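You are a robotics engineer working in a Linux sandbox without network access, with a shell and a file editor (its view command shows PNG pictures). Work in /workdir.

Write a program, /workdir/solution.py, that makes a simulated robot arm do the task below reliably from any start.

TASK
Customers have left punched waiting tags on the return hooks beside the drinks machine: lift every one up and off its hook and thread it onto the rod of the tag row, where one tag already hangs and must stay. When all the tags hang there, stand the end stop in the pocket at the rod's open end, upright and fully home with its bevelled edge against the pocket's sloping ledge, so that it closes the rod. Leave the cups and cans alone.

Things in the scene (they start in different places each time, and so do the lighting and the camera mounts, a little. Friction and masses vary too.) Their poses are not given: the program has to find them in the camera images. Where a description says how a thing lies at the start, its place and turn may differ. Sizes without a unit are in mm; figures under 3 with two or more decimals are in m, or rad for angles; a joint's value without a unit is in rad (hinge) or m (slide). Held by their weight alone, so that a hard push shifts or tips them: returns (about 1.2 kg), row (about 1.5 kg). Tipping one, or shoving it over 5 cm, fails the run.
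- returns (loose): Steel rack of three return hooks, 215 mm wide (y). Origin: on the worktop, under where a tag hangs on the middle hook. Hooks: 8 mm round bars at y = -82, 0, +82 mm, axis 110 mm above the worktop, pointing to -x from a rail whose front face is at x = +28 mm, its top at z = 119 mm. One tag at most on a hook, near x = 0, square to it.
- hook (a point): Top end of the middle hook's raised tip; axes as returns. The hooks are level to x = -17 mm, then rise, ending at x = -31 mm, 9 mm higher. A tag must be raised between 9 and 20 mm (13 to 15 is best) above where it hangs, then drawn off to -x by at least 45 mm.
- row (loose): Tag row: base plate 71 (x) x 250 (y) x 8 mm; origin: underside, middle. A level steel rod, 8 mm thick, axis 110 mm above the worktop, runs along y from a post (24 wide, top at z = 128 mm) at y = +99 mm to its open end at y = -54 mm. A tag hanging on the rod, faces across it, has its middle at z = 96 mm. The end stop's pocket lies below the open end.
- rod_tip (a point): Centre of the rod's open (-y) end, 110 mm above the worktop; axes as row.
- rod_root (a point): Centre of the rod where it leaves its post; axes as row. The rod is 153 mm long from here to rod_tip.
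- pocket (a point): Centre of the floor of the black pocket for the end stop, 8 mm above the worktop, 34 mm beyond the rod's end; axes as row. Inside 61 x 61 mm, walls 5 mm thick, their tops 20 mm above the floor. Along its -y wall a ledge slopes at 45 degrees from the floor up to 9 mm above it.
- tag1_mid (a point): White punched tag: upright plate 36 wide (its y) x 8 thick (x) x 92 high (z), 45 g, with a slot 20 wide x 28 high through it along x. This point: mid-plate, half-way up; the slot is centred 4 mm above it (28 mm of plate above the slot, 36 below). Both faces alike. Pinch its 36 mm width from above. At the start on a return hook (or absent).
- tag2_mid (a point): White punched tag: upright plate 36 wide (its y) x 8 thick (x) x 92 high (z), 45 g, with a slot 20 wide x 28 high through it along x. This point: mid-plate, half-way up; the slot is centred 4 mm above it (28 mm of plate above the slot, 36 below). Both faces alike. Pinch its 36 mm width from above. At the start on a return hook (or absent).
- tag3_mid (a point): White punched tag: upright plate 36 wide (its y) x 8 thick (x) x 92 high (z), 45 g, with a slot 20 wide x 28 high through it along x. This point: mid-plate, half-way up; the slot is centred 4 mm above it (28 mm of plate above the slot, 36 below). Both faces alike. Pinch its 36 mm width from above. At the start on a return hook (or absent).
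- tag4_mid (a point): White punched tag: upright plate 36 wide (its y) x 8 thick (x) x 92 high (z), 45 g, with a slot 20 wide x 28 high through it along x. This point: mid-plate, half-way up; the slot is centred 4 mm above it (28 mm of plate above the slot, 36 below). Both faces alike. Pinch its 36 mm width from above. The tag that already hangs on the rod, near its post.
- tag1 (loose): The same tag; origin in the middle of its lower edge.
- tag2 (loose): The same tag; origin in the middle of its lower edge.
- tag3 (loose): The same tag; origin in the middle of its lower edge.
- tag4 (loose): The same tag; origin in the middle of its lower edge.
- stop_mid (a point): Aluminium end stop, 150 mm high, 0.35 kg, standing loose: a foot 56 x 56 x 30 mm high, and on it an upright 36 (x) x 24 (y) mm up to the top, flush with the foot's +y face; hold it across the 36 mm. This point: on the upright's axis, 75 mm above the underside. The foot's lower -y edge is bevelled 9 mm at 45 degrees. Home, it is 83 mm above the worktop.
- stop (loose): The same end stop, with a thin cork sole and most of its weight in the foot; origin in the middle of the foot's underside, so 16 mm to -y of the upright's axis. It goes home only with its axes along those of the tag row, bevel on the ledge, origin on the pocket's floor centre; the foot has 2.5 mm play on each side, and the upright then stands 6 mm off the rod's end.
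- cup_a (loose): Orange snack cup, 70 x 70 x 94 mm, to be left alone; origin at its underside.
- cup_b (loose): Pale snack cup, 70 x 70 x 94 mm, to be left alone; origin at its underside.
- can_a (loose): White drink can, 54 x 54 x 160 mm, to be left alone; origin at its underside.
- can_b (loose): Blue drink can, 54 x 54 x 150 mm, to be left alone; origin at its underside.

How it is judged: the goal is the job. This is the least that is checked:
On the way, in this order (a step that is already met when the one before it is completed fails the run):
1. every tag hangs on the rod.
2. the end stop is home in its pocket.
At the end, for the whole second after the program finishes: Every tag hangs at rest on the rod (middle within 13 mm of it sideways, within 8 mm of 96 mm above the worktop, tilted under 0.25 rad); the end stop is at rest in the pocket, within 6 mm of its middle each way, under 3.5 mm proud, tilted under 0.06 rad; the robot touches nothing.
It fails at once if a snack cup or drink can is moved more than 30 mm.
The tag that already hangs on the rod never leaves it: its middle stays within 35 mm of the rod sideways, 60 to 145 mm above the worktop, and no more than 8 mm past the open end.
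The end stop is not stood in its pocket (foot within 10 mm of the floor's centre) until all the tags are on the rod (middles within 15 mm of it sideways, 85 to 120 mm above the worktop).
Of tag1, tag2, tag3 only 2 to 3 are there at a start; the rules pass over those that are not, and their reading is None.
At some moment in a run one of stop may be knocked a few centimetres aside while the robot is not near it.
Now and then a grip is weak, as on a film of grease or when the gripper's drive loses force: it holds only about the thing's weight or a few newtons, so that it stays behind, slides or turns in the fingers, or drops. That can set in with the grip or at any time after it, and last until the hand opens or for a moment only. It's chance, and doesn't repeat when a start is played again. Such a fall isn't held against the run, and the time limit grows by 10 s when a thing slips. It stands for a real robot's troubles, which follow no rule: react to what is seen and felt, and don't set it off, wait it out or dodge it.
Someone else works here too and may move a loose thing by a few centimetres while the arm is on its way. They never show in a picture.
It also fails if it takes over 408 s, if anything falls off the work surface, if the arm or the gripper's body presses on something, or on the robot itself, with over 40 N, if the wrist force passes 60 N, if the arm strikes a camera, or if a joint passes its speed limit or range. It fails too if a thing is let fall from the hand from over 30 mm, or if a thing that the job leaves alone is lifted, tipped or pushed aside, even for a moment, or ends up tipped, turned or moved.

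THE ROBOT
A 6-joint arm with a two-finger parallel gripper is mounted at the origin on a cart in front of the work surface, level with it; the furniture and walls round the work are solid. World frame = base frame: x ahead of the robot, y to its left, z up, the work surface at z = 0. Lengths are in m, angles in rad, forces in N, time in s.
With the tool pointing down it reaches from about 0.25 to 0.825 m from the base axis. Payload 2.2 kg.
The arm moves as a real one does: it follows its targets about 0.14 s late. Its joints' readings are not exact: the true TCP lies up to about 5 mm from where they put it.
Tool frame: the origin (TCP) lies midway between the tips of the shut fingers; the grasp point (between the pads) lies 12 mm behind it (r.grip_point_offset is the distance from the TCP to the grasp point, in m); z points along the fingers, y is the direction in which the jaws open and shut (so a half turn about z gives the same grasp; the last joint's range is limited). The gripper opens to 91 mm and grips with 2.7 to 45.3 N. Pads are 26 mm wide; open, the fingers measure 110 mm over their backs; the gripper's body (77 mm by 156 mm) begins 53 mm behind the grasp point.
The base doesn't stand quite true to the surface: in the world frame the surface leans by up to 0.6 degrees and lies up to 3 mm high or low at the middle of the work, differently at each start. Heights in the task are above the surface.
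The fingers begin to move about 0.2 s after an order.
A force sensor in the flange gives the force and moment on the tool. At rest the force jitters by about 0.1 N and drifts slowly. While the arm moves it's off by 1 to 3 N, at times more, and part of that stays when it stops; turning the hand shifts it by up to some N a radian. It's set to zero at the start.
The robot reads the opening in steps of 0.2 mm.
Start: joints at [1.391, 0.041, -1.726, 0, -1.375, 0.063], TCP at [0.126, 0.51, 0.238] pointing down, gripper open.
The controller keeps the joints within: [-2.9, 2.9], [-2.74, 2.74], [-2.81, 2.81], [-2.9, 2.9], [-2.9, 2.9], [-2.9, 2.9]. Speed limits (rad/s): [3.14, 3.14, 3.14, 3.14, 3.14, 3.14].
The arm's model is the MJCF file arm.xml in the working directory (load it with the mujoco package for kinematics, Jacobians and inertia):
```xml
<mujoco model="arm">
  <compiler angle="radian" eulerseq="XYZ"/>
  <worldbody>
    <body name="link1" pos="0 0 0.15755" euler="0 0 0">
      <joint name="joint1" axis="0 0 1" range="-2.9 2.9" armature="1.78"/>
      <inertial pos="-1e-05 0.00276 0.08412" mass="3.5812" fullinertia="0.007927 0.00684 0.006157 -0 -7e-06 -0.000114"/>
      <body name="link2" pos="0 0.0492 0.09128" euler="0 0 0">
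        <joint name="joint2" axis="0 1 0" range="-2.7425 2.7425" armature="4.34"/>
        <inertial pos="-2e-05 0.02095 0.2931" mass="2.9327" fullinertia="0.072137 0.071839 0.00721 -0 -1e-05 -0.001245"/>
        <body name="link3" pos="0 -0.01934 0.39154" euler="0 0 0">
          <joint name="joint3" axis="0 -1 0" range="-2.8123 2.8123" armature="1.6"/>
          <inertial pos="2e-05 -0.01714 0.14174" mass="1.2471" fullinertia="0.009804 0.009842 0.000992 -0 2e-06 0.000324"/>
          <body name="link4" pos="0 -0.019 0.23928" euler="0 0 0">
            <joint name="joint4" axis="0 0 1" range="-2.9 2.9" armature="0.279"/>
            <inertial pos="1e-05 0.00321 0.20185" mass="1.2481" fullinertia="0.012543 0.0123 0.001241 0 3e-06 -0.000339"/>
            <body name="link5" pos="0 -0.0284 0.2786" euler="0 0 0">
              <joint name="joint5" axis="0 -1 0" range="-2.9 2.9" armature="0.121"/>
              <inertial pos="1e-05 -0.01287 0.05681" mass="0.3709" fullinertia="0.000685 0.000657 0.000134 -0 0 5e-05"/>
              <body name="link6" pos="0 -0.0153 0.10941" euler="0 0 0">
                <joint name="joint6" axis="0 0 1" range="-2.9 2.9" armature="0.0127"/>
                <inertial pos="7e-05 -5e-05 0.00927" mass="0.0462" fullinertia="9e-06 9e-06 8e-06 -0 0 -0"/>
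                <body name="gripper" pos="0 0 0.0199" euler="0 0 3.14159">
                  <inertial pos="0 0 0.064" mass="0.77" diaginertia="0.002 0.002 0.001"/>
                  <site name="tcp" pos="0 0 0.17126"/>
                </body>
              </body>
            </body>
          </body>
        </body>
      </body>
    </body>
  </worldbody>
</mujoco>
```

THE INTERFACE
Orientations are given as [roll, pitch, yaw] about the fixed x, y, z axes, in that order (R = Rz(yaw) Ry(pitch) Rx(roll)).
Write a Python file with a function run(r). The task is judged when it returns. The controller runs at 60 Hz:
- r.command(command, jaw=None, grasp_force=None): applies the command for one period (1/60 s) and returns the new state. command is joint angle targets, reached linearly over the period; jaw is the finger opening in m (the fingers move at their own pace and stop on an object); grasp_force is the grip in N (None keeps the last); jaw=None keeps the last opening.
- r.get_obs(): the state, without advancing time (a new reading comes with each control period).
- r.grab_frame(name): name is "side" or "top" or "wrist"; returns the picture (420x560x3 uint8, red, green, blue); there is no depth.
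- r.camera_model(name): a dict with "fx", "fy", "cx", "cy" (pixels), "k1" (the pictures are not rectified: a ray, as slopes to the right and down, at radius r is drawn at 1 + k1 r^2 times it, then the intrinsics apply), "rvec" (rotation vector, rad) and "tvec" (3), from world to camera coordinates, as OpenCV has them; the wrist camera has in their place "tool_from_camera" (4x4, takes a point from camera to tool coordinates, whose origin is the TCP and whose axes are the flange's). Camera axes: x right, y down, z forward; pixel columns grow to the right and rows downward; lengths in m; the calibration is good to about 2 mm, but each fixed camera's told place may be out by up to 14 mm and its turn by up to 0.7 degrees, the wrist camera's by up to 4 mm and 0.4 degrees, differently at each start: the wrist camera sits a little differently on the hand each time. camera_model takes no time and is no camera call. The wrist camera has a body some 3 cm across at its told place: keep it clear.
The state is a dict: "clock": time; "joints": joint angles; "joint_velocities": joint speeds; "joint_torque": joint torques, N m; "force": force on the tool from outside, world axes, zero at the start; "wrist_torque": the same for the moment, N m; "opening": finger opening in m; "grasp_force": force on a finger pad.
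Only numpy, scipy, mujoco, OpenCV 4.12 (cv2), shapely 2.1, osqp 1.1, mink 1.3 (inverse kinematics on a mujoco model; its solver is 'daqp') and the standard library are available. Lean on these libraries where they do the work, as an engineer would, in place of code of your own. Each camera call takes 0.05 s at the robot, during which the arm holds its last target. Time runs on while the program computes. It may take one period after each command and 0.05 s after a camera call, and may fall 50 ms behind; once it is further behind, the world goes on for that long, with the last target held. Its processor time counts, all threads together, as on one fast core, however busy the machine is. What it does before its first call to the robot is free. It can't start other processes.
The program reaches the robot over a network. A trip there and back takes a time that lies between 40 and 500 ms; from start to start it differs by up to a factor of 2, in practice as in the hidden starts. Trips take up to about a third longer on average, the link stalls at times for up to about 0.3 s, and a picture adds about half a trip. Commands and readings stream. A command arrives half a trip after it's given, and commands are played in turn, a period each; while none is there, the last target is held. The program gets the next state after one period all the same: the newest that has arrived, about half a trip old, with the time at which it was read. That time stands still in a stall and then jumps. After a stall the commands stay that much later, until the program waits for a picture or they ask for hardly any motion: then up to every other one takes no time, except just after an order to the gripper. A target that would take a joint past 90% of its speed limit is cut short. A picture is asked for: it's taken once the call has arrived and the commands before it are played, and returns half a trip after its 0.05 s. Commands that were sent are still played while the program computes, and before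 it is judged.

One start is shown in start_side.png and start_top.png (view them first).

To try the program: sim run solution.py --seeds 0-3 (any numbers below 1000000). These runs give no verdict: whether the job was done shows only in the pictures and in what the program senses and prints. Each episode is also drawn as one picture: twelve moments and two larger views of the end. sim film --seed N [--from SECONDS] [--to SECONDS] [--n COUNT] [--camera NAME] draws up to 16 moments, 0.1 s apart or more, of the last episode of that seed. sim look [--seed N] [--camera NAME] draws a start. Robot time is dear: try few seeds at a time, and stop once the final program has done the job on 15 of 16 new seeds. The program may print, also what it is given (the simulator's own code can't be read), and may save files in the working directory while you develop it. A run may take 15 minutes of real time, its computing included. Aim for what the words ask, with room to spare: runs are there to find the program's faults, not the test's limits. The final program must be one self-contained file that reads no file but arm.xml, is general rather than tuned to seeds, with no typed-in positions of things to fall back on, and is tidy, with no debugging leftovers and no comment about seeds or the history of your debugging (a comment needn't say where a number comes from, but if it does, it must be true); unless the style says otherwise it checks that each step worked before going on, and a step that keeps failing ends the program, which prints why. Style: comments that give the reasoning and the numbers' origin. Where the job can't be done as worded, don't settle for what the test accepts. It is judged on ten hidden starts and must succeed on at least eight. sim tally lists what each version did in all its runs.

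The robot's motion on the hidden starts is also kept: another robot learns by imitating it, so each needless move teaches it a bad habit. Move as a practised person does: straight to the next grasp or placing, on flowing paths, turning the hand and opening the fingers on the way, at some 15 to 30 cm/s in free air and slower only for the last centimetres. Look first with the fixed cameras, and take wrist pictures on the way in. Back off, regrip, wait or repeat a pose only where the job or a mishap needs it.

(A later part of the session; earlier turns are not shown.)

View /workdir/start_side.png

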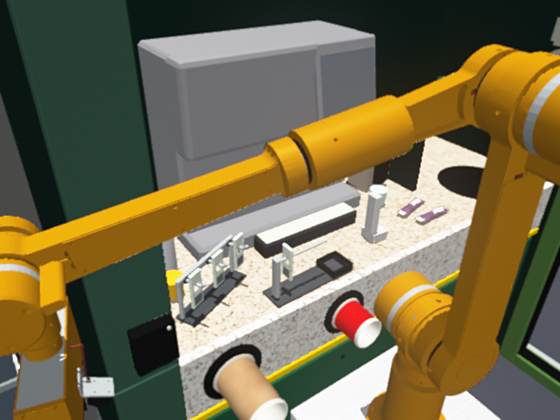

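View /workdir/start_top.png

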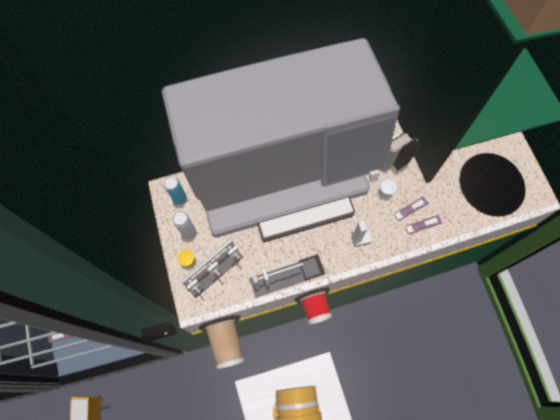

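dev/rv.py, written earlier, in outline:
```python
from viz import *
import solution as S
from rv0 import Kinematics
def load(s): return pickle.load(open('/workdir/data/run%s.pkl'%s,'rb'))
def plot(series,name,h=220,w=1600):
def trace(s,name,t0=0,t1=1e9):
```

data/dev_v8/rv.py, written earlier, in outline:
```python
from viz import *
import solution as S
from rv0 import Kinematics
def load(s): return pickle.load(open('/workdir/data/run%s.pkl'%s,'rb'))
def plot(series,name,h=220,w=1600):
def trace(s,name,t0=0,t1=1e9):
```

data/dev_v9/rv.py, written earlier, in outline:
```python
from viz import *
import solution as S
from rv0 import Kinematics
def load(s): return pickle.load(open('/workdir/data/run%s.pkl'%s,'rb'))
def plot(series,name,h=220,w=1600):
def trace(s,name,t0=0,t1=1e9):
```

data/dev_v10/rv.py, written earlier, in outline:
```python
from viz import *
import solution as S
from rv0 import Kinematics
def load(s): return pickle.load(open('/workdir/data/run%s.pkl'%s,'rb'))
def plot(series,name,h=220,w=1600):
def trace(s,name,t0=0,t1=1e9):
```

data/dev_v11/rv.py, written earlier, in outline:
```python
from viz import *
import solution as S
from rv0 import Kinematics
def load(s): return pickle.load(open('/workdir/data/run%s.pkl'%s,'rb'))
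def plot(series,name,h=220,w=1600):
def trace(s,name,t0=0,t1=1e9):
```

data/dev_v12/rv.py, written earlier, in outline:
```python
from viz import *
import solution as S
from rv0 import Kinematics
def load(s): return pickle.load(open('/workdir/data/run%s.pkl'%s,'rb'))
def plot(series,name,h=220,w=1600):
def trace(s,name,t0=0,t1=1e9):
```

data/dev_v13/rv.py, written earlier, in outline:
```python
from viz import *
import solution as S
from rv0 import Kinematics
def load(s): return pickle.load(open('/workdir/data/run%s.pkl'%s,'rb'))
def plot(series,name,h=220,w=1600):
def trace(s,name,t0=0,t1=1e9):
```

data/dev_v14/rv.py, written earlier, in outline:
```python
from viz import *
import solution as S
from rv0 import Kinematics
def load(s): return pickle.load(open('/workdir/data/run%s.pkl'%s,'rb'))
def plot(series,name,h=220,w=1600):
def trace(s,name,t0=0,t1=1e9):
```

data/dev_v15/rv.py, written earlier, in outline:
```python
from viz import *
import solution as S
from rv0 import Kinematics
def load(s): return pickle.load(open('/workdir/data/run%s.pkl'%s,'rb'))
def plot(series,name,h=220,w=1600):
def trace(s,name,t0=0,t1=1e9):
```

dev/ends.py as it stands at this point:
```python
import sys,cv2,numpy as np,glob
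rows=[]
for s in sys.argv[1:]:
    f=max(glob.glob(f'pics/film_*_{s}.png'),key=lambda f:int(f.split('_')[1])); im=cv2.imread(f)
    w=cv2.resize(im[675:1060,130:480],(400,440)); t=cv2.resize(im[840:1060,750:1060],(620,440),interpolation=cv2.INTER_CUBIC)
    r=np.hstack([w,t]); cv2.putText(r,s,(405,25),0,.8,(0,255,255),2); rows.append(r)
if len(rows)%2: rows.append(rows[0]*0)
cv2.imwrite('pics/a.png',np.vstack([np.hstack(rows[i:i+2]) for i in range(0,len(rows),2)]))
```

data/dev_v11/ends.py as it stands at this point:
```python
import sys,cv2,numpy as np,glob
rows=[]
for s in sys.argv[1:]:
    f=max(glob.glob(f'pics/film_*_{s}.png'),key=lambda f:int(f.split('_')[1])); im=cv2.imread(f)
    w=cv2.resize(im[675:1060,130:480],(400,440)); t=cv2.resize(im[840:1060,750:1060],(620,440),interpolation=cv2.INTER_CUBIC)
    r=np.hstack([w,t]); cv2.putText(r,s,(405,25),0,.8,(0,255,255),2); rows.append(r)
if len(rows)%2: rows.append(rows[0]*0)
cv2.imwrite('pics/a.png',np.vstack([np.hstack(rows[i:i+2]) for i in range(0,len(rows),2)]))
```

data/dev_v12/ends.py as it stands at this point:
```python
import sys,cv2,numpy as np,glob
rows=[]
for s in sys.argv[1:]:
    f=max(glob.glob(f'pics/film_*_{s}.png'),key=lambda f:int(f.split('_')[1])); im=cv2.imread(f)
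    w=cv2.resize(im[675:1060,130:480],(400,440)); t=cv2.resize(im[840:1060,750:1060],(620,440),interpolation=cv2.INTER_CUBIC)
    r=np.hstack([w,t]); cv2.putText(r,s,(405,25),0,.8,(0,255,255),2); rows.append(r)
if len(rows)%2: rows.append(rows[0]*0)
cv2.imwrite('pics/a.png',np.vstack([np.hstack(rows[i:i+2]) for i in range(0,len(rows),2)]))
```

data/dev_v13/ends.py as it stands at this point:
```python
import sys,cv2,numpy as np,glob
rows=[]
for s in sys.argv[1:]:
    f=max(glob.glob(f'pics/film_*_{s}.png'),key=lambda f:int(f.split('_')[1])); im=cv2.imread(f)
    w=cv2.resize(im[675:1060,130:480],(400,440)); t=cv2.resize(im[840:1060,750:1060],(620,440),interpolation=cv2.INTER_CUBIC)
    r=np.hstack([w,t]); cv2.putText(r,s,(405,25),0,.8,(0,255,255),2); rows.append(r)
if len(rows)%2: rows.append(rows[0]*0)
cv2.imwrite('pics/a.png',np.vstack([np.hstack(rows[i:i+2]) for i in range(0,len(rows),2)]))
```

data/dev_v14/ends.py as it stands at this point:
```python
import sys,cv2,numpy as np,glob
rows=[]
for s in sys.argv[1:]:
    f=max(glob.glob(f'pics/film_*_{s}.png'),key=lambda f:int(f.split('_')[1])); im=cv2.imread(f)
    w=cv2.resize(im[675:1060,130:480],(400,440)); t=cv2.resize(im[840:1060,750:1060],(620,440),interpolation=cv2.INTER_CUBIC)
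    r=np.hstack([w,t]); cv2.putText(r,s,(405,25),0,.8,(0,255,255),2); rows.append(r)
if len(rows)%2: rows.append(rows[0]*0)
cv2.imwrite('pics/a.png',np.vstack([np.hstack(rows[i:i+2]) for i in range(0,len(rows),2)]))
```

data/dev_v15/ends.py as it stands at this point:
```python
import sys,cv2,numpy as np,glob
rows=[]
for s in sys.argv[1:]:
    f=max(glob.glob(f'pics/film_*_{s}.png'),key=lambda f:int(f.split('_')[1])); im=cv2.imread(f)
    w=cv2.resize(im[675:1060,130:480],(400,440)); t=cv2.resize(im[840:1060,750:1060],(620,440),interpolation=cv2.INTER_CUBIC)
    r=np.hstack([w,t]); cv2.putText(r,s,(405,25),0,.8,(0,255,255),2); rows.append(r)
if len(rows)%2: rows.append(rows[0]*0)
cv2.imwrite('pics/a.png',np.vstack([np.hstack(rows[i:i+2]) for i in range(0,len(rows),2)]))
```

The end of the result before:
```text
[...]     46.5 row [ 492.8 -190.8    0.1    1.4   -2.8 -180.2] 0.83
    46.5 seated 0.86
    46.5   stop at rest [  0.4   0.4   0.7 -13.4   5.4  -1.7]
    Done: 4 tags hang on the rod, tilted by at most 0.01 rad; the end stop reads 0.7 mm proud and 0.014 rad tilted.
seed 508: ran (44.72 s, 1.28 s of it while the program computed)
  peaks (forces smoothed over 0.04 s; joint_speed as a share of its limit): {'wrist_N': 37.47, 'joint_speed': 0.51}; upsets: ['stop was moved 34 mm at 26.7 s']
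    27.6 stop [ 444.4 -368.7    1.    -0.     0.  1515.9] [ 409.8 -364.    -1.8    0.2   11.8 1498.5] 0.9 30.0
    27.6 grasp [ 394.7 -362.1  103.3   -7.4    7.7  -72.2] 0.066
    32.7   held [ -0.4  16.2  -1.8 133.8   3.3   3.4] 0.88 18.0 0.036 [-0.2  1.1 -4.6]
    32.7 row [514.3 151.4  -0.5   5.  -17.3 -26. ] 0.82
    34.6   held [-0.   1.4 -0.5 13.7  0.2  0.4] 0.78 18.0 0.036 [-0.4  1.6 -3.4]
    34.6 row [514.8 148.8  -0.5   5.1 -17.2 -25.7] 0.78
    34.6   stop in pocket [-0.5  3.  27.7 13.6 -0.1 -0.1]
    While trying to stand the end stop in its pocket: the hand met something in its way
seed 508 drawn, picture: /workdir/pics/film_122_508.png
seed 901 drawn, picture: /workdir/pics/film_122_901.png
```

```bash
cd /workdir && tail -22 data/last.txt | cut -c1-150; cd dev; python - <<'E'
from rv import *
trace(508,'../pics/a.png',27,45)
log,pics,fits=load(508); I=[i for i,p in enumerate(pics) if p[0]=='wrist' and p[3]['grasp_force']>17]; ims=[]
for i in I:
    p=pics[i]; f=max([f for f in fits if f[0]==i and f[2]=='STOP'],key=lambda f:f[5][1]); v=View(p[1],p[2],f[1],350)
    raw=cv2.resize(p[1][120:360,190:360],None,fx=2.2,fy=2.2,interpolation=cv2.INTER_CUBIC); o=raw.copy()
    for q in v.outline(Thing(STOP,f[3]),[Thing(getattr(S,a),b) for a,b in f[4]]).pixels: cv2.circle(o,tuple(np.round(((q-(190,120)+.5)*2.2-.5)*4).astype(int)),4,(255,0,255),-1,cv2.LINE_AA,2)
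    ims.append(np.vstack([raw,o]))
save('../pics/b.png',np.hstack(ims))
E
```

View /workdir/pics/a.png

View /workdir/pics/b.png

```text
    32.7   held [ -0.4  16.2  -1.8 133.8   3.3   3.4] 0.88 18.0 0.036 [-0.2  1.1 -4.6]
    32.7 row [514.3 151.4  -0.5   5.  -17.3 -26. ] 0.82
    34.6   held [-0.   1.4 -0.5 13.7  0.2  0.4] 0.78 18.0 0.036 [-0.4  1.6 -3.4]
    34.6 row [514.8 148.8  -0.5   5.1 -17.2 -25.7] 0.78
    34.6   stop in pocket [-0.5  3.  27.7 13.6 -0.1 -0.1]
    While trying to stand the end stop in its pocket: the hand met something in its way
    38.0   held [-1.6  5.6  2.9 72.  14.7  6.2] 0.93 17.9 0.036 [-0.1  1.  -4.4]
    38.0 row [513.  149.7  -0.4   6.3 -18.1 -38.4] 0.88
    39.9   held [-0.1 -0.2  0.1 -1.2  0.4 -0.8] 0.95 17.9 0.036 [-0.5  1.6 -4.2]
    39.9 row [513.8 149.1  -0.5   6.9 -18.  -37.8] 0.88
    39.9   stop in pocket [-1.  -0.6 28.3 -1.9  0.3 -1.3]
    41.4   held [-0.  -0.   0.1 -0.4  0.3 -0.7] 0.94 17.9 0.036 [ 0.2  1.9 -3.3]
    41.4 row [513.9 149.   -0.    7.2 -18.1 -38. ] 0.85
    41.4   stop in pocket [-0.1 -0.   1.7 -0.7  0.4 -0.6]
    43.2 row [513.7 149.8   0.2   7.1 -14.4 -37.2] 0.87
    43.2 seated 0.93
    43.2   stop at rest [-0.6 -0.2 -0.5 -3.4  7.9 -8.2]
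    Done: 3 tags hang on the rod, tilted by at most 0.03 rad; the end stop reads -0.5 mm proud and 0.009 rad tilted.
    REC /workdir/data/r_0.23855_229444.pkl
seed 508 drawn, picture: /workdir/pics/film_122_508.png
seed 901 drawn, picture: /workdir/pics/film_122_901.png
2 run
```

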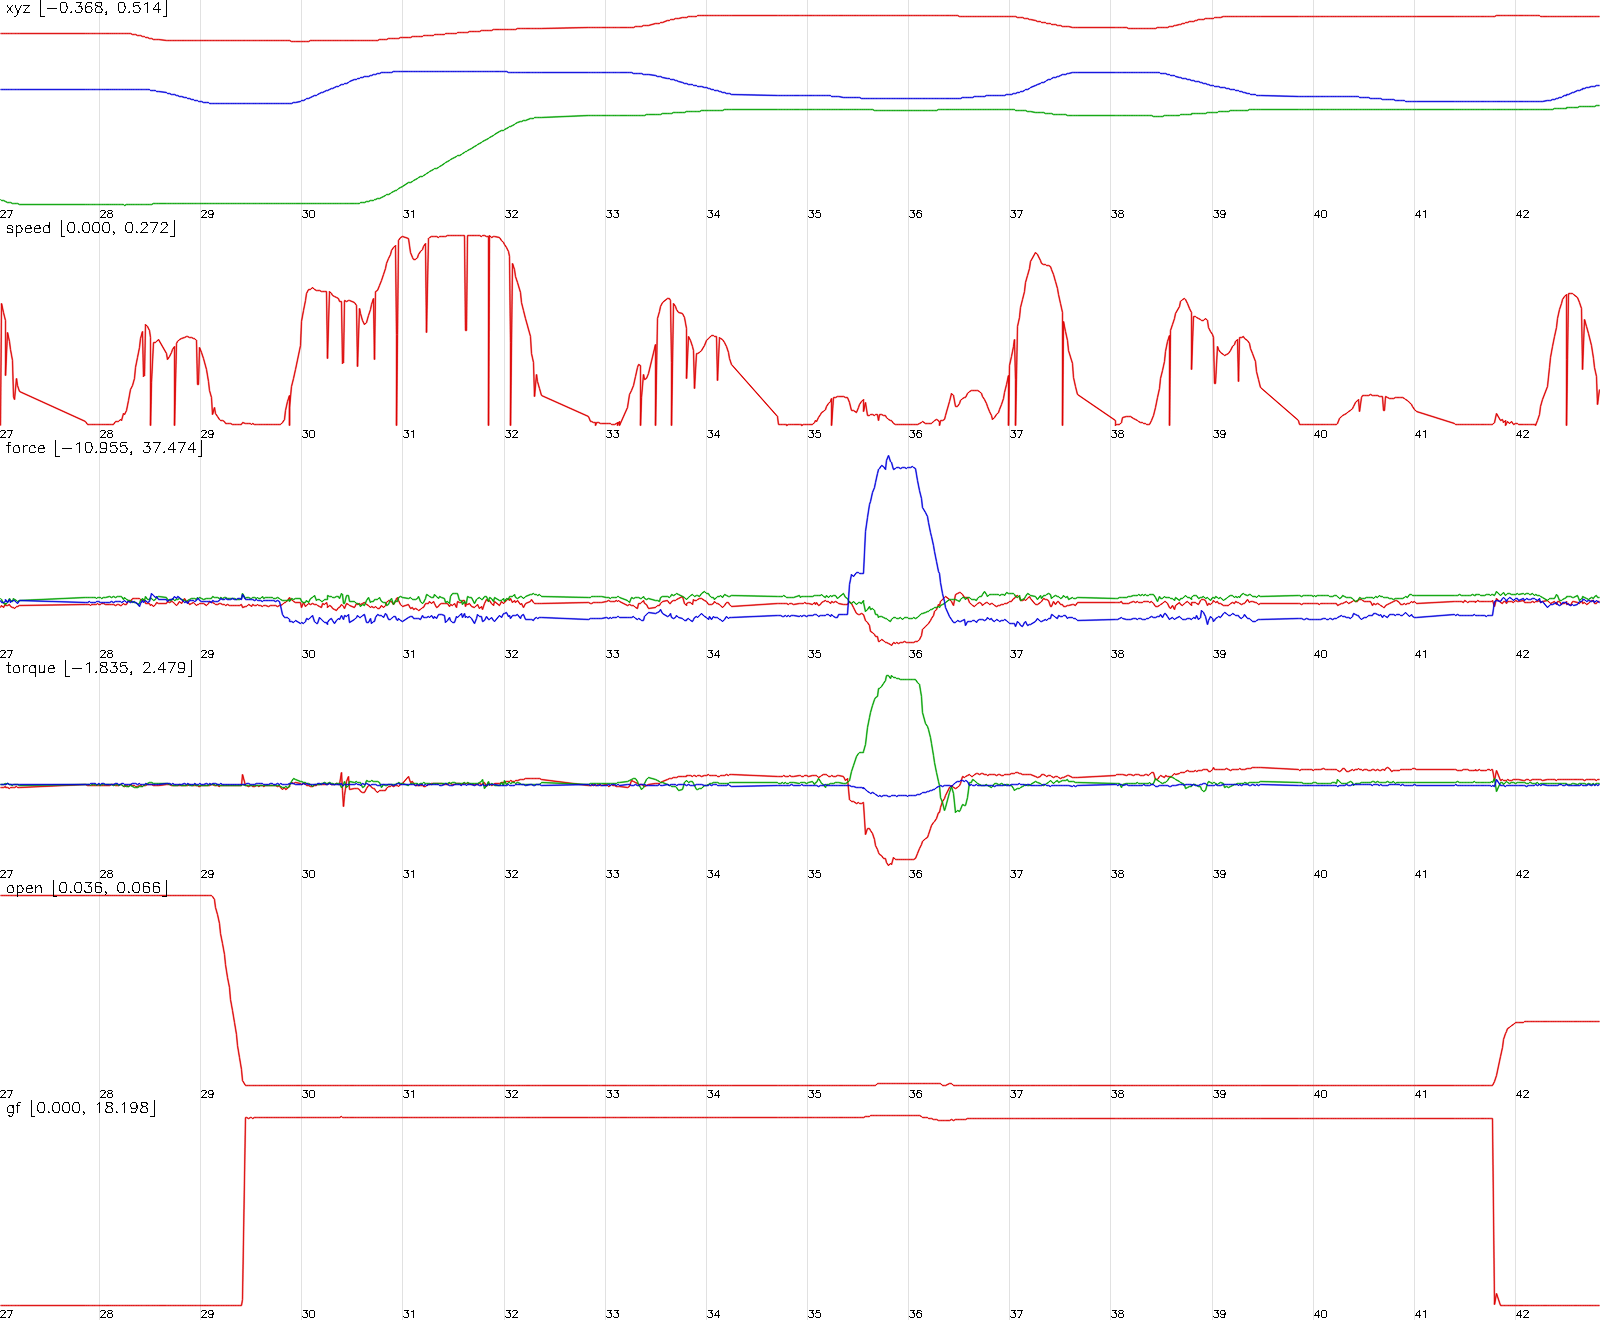

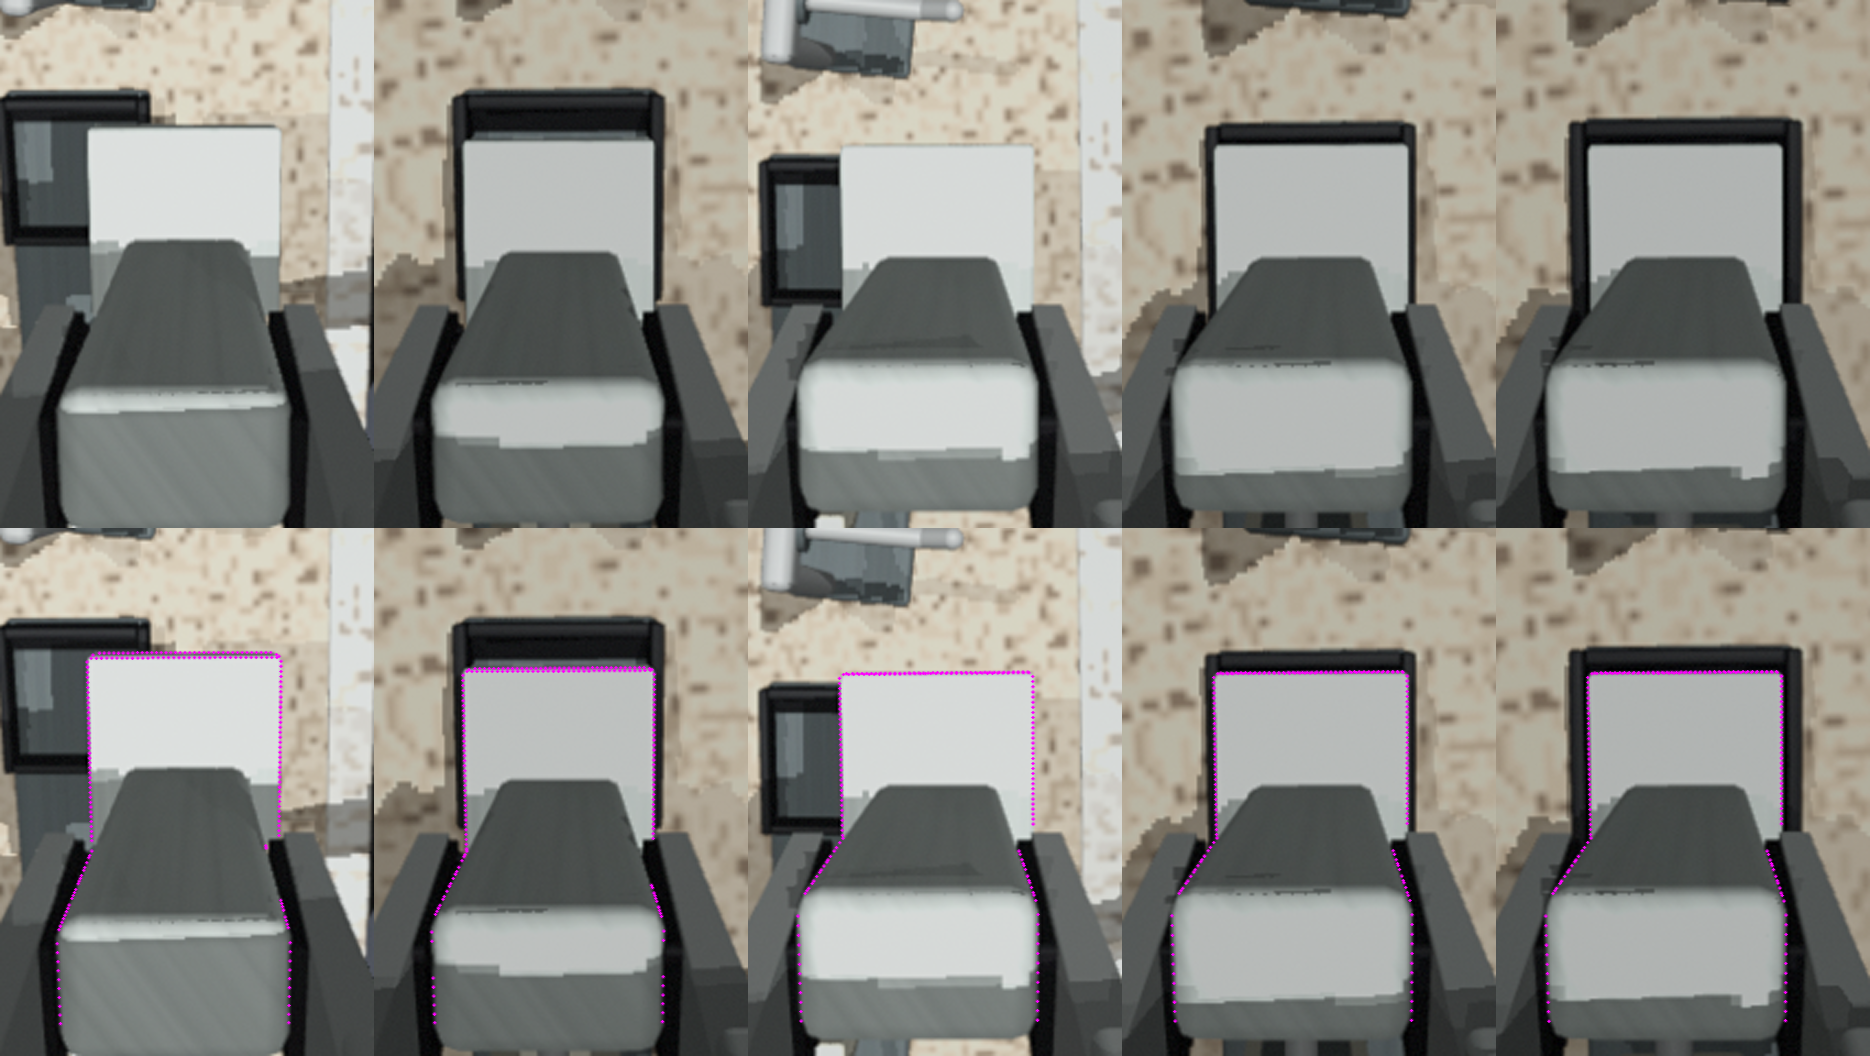

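```bash
cd /workdir && md5sum solution.py | tee data/final.md5; sim run solution.py --seeds 1000-1003 2>&1 | tee -a data/final8.txt; python dev/ends.py 1000 1001 1002 1003
```

View /workdir/pics/a.png

```text
c066aa18785c42a07ef095a684867f21  solution.py
seed 1000: ran (51.95 s, 1.36 s of it while the program computed)
  peaks (forces smoothed over 0.04 s; joint_speed as a share of its limit): {'wrist_N': 4.69, 'joint_speed': 0.58}; upsets: ['stop was moved 30 mm at 5.1 s']
  printed:
    Done: 4 tags hang on the rod, tilted by at most 0.05 rad; the end stop reads 0.0 mm proud and 0.026 rad tilted.
seed 1001: ran (40.9 s, 1.07 s of it while the program computed)
  peaks (forces smoothed over 0.04 s; joint_speed as a share of its limit): {'wrist_N': 6.7, 'joint_speed': 0.57}; upsets: ['stop was moved 31 mm at 27.8 s']
  printed:
    Done: 3 tags hang on the rod, tilted by at most 0.04 rad; the end stop reads -0.3 mm proud and 0.005 rad tilted.
seed 1002: ran (47.91 s, 1.52 s of it while the program computed)
  peaks (forces smoothed over 0.04 s; joint_speed as a share of its limit): {'wrist_N': 6.07, 'joint_speed': 0.68}
  printed:
    Done: 4 tags hang on the rod, tilted by at most 0.05 rad; the end stop reads 0.5 mm proud and 0.006 rad tilted.
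seed 1003: ran (38.68 s, 1.51 s of it while the program computed)
  peaks (forces smoothed over 0.04 s; joint_speed as a share of its limit): {'wrist_N': 5.15, 'joint_speed': 0.73}; upsets: ['stop was moved 34 mm at 10.0 s']
  printed:
    Done: 3 tags hang on the rod, tilted by at most 0.06 rad; the end stop reads 0.3 mm proud and 0.016 rad tilted.
seed 1000 drawn, picture: /workdir/pics/film_126_1000.png
seed 1001 drawn, picture: /workdir/pics/film_126_1001.png
seed 1002 drawn, picture: /workdir/pics/film_126_1002.png
seed 1003 drawn, picture: /workdir/pics/film_126_1003.png
4 run
```

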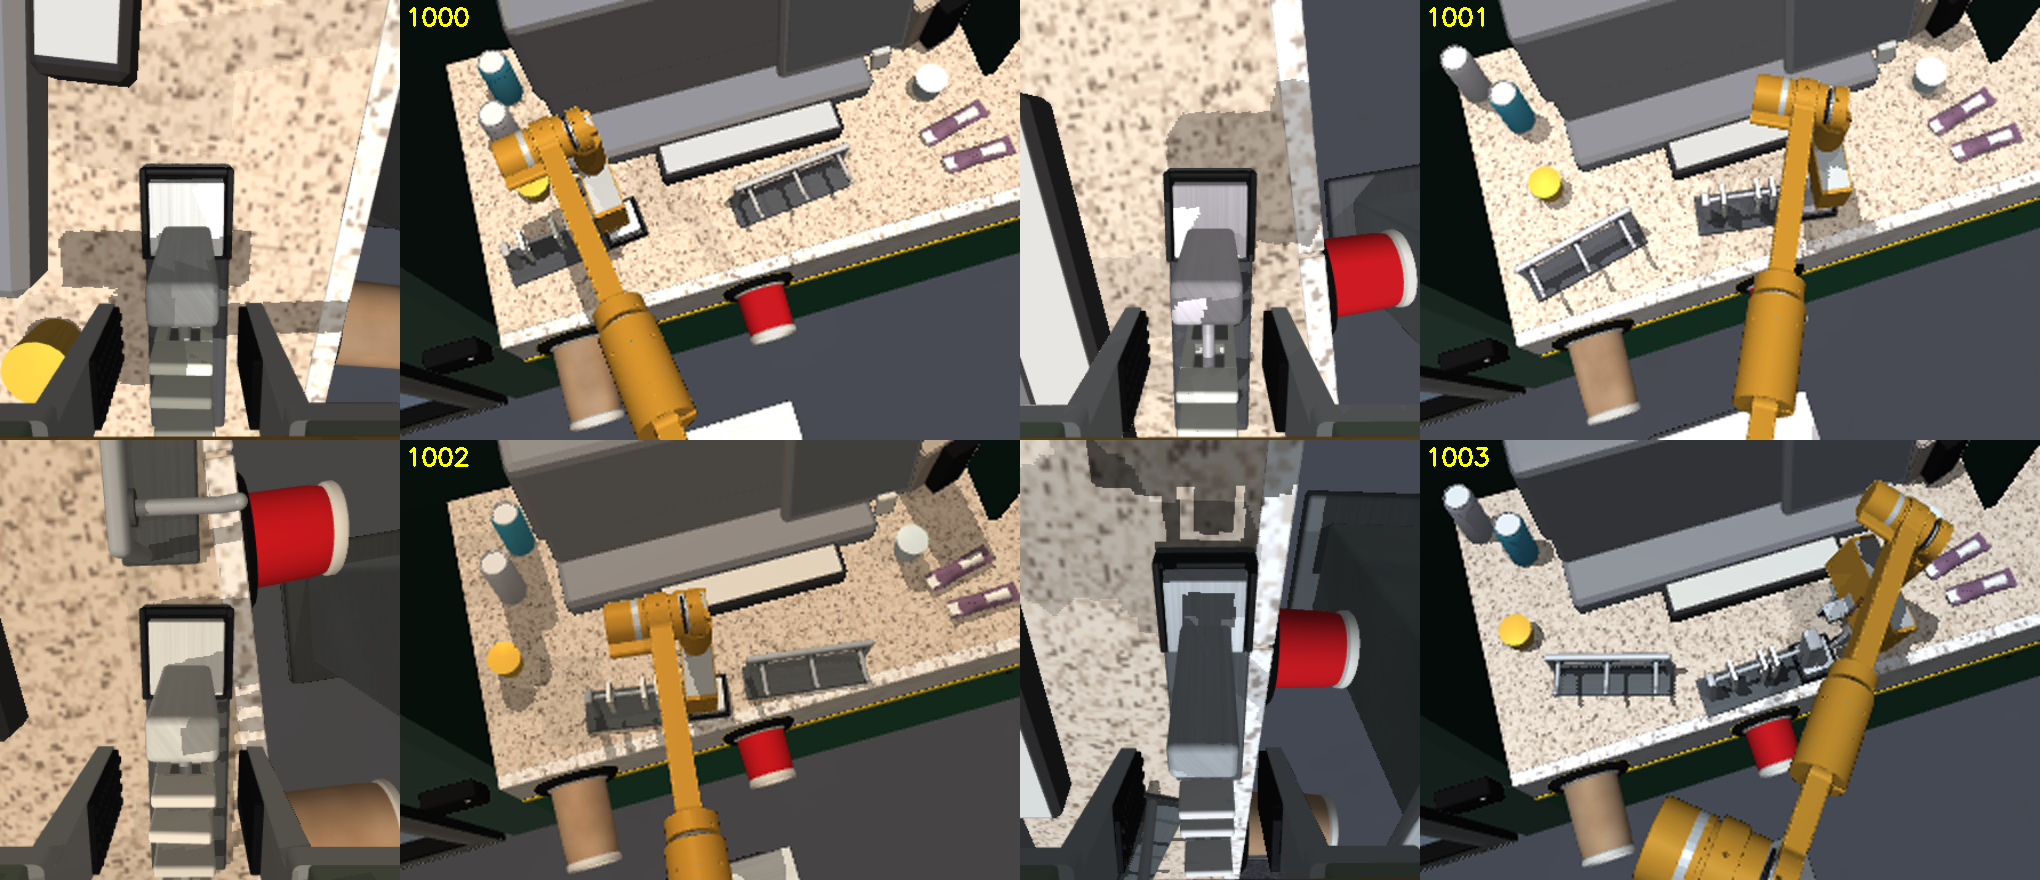

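```bash
cd /workdir && sim run solution.py --seeds 1004-1007 2>&1 | tee -a data/final8.txt; python dev/ends.py 1004 1005 1006 1007
```

View /workdir/pics/a.png

```text
seed 1004: ran (51.05 s, 1.4 s of it while the program computed)
  peaks (forces smoothed over 0.04 s; joint_speed as a share of its limit): {'wrist_N': 4.05, 'joint_speed': 0.65}; upsets: ['stop was moved 32 mm at 11.2 s']
  printed:
    Done: 4 tags hang on the rod, tilted by at most 0.02 rad; the end stop reads 1.0 mm proud and 0.005 rad tilted.
seed 1005: ran (39.23 s, 1.09 s of it while the program computed)
  peaks (forces smoothed over 0.04 s; joint_speed as a share of its limit): {'wrist_N': 5.32, 'joint_speed': 0.6}
  printed:
    Done: 3 tags hang on the rod, tilted by at most 0.02 rad; the end stop reads 1.0 mm proud and 0.005 rad tilted.
seed 1006: ran (56.46 s, 1.5 s of it while the program computed)
  peaks (forces smoothed over 0.04 s; joint_speed as a share of its limit): {'wrist_N': 5.54, 'joint_speed': 0.43}; upsets: ['stop was moved 27 mm at 6.7 s', 'stop knocked at 26.7 s']
  printed:
    While trying to move a tag to the rod: the grip was weak
    Done: 4 tags hang on the rod, tilted by at most 0.07 rad; the end stop reads 0.2 mm proud and 0.010 rad tilted.
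seed 1007: ran (57.19 s, 1.25 s of it while the program computed)
  peaks (forces smoothed over 0.04 s; joint_speed as a share of its limit): {'wrist_N': 5.63, 'joint_speed': 0.45}; upsets: ['stop was moved 19 mm at 5.5 s', 'stop knocked at 26.9 s']
  printed:
    While trying to move a tag to the rod: the grip was weak
    Done: 4 tags hang on the rod, tilted by at most 0.04 rad; the end stop reads 0.2 mm proud and 0.002 rad tilted.
seed 1004 drawn, picture: /workdir/pics/film_130_1004.png
seed 1005 drawn, picture: /workdir/pics/film_130_1005.png
seed 1006 drawn, picture: /workdir/pics/film_130_1006.png
seed 1007 drawn, picture: /workdir/pics/film_130_1007.png
4 run
```

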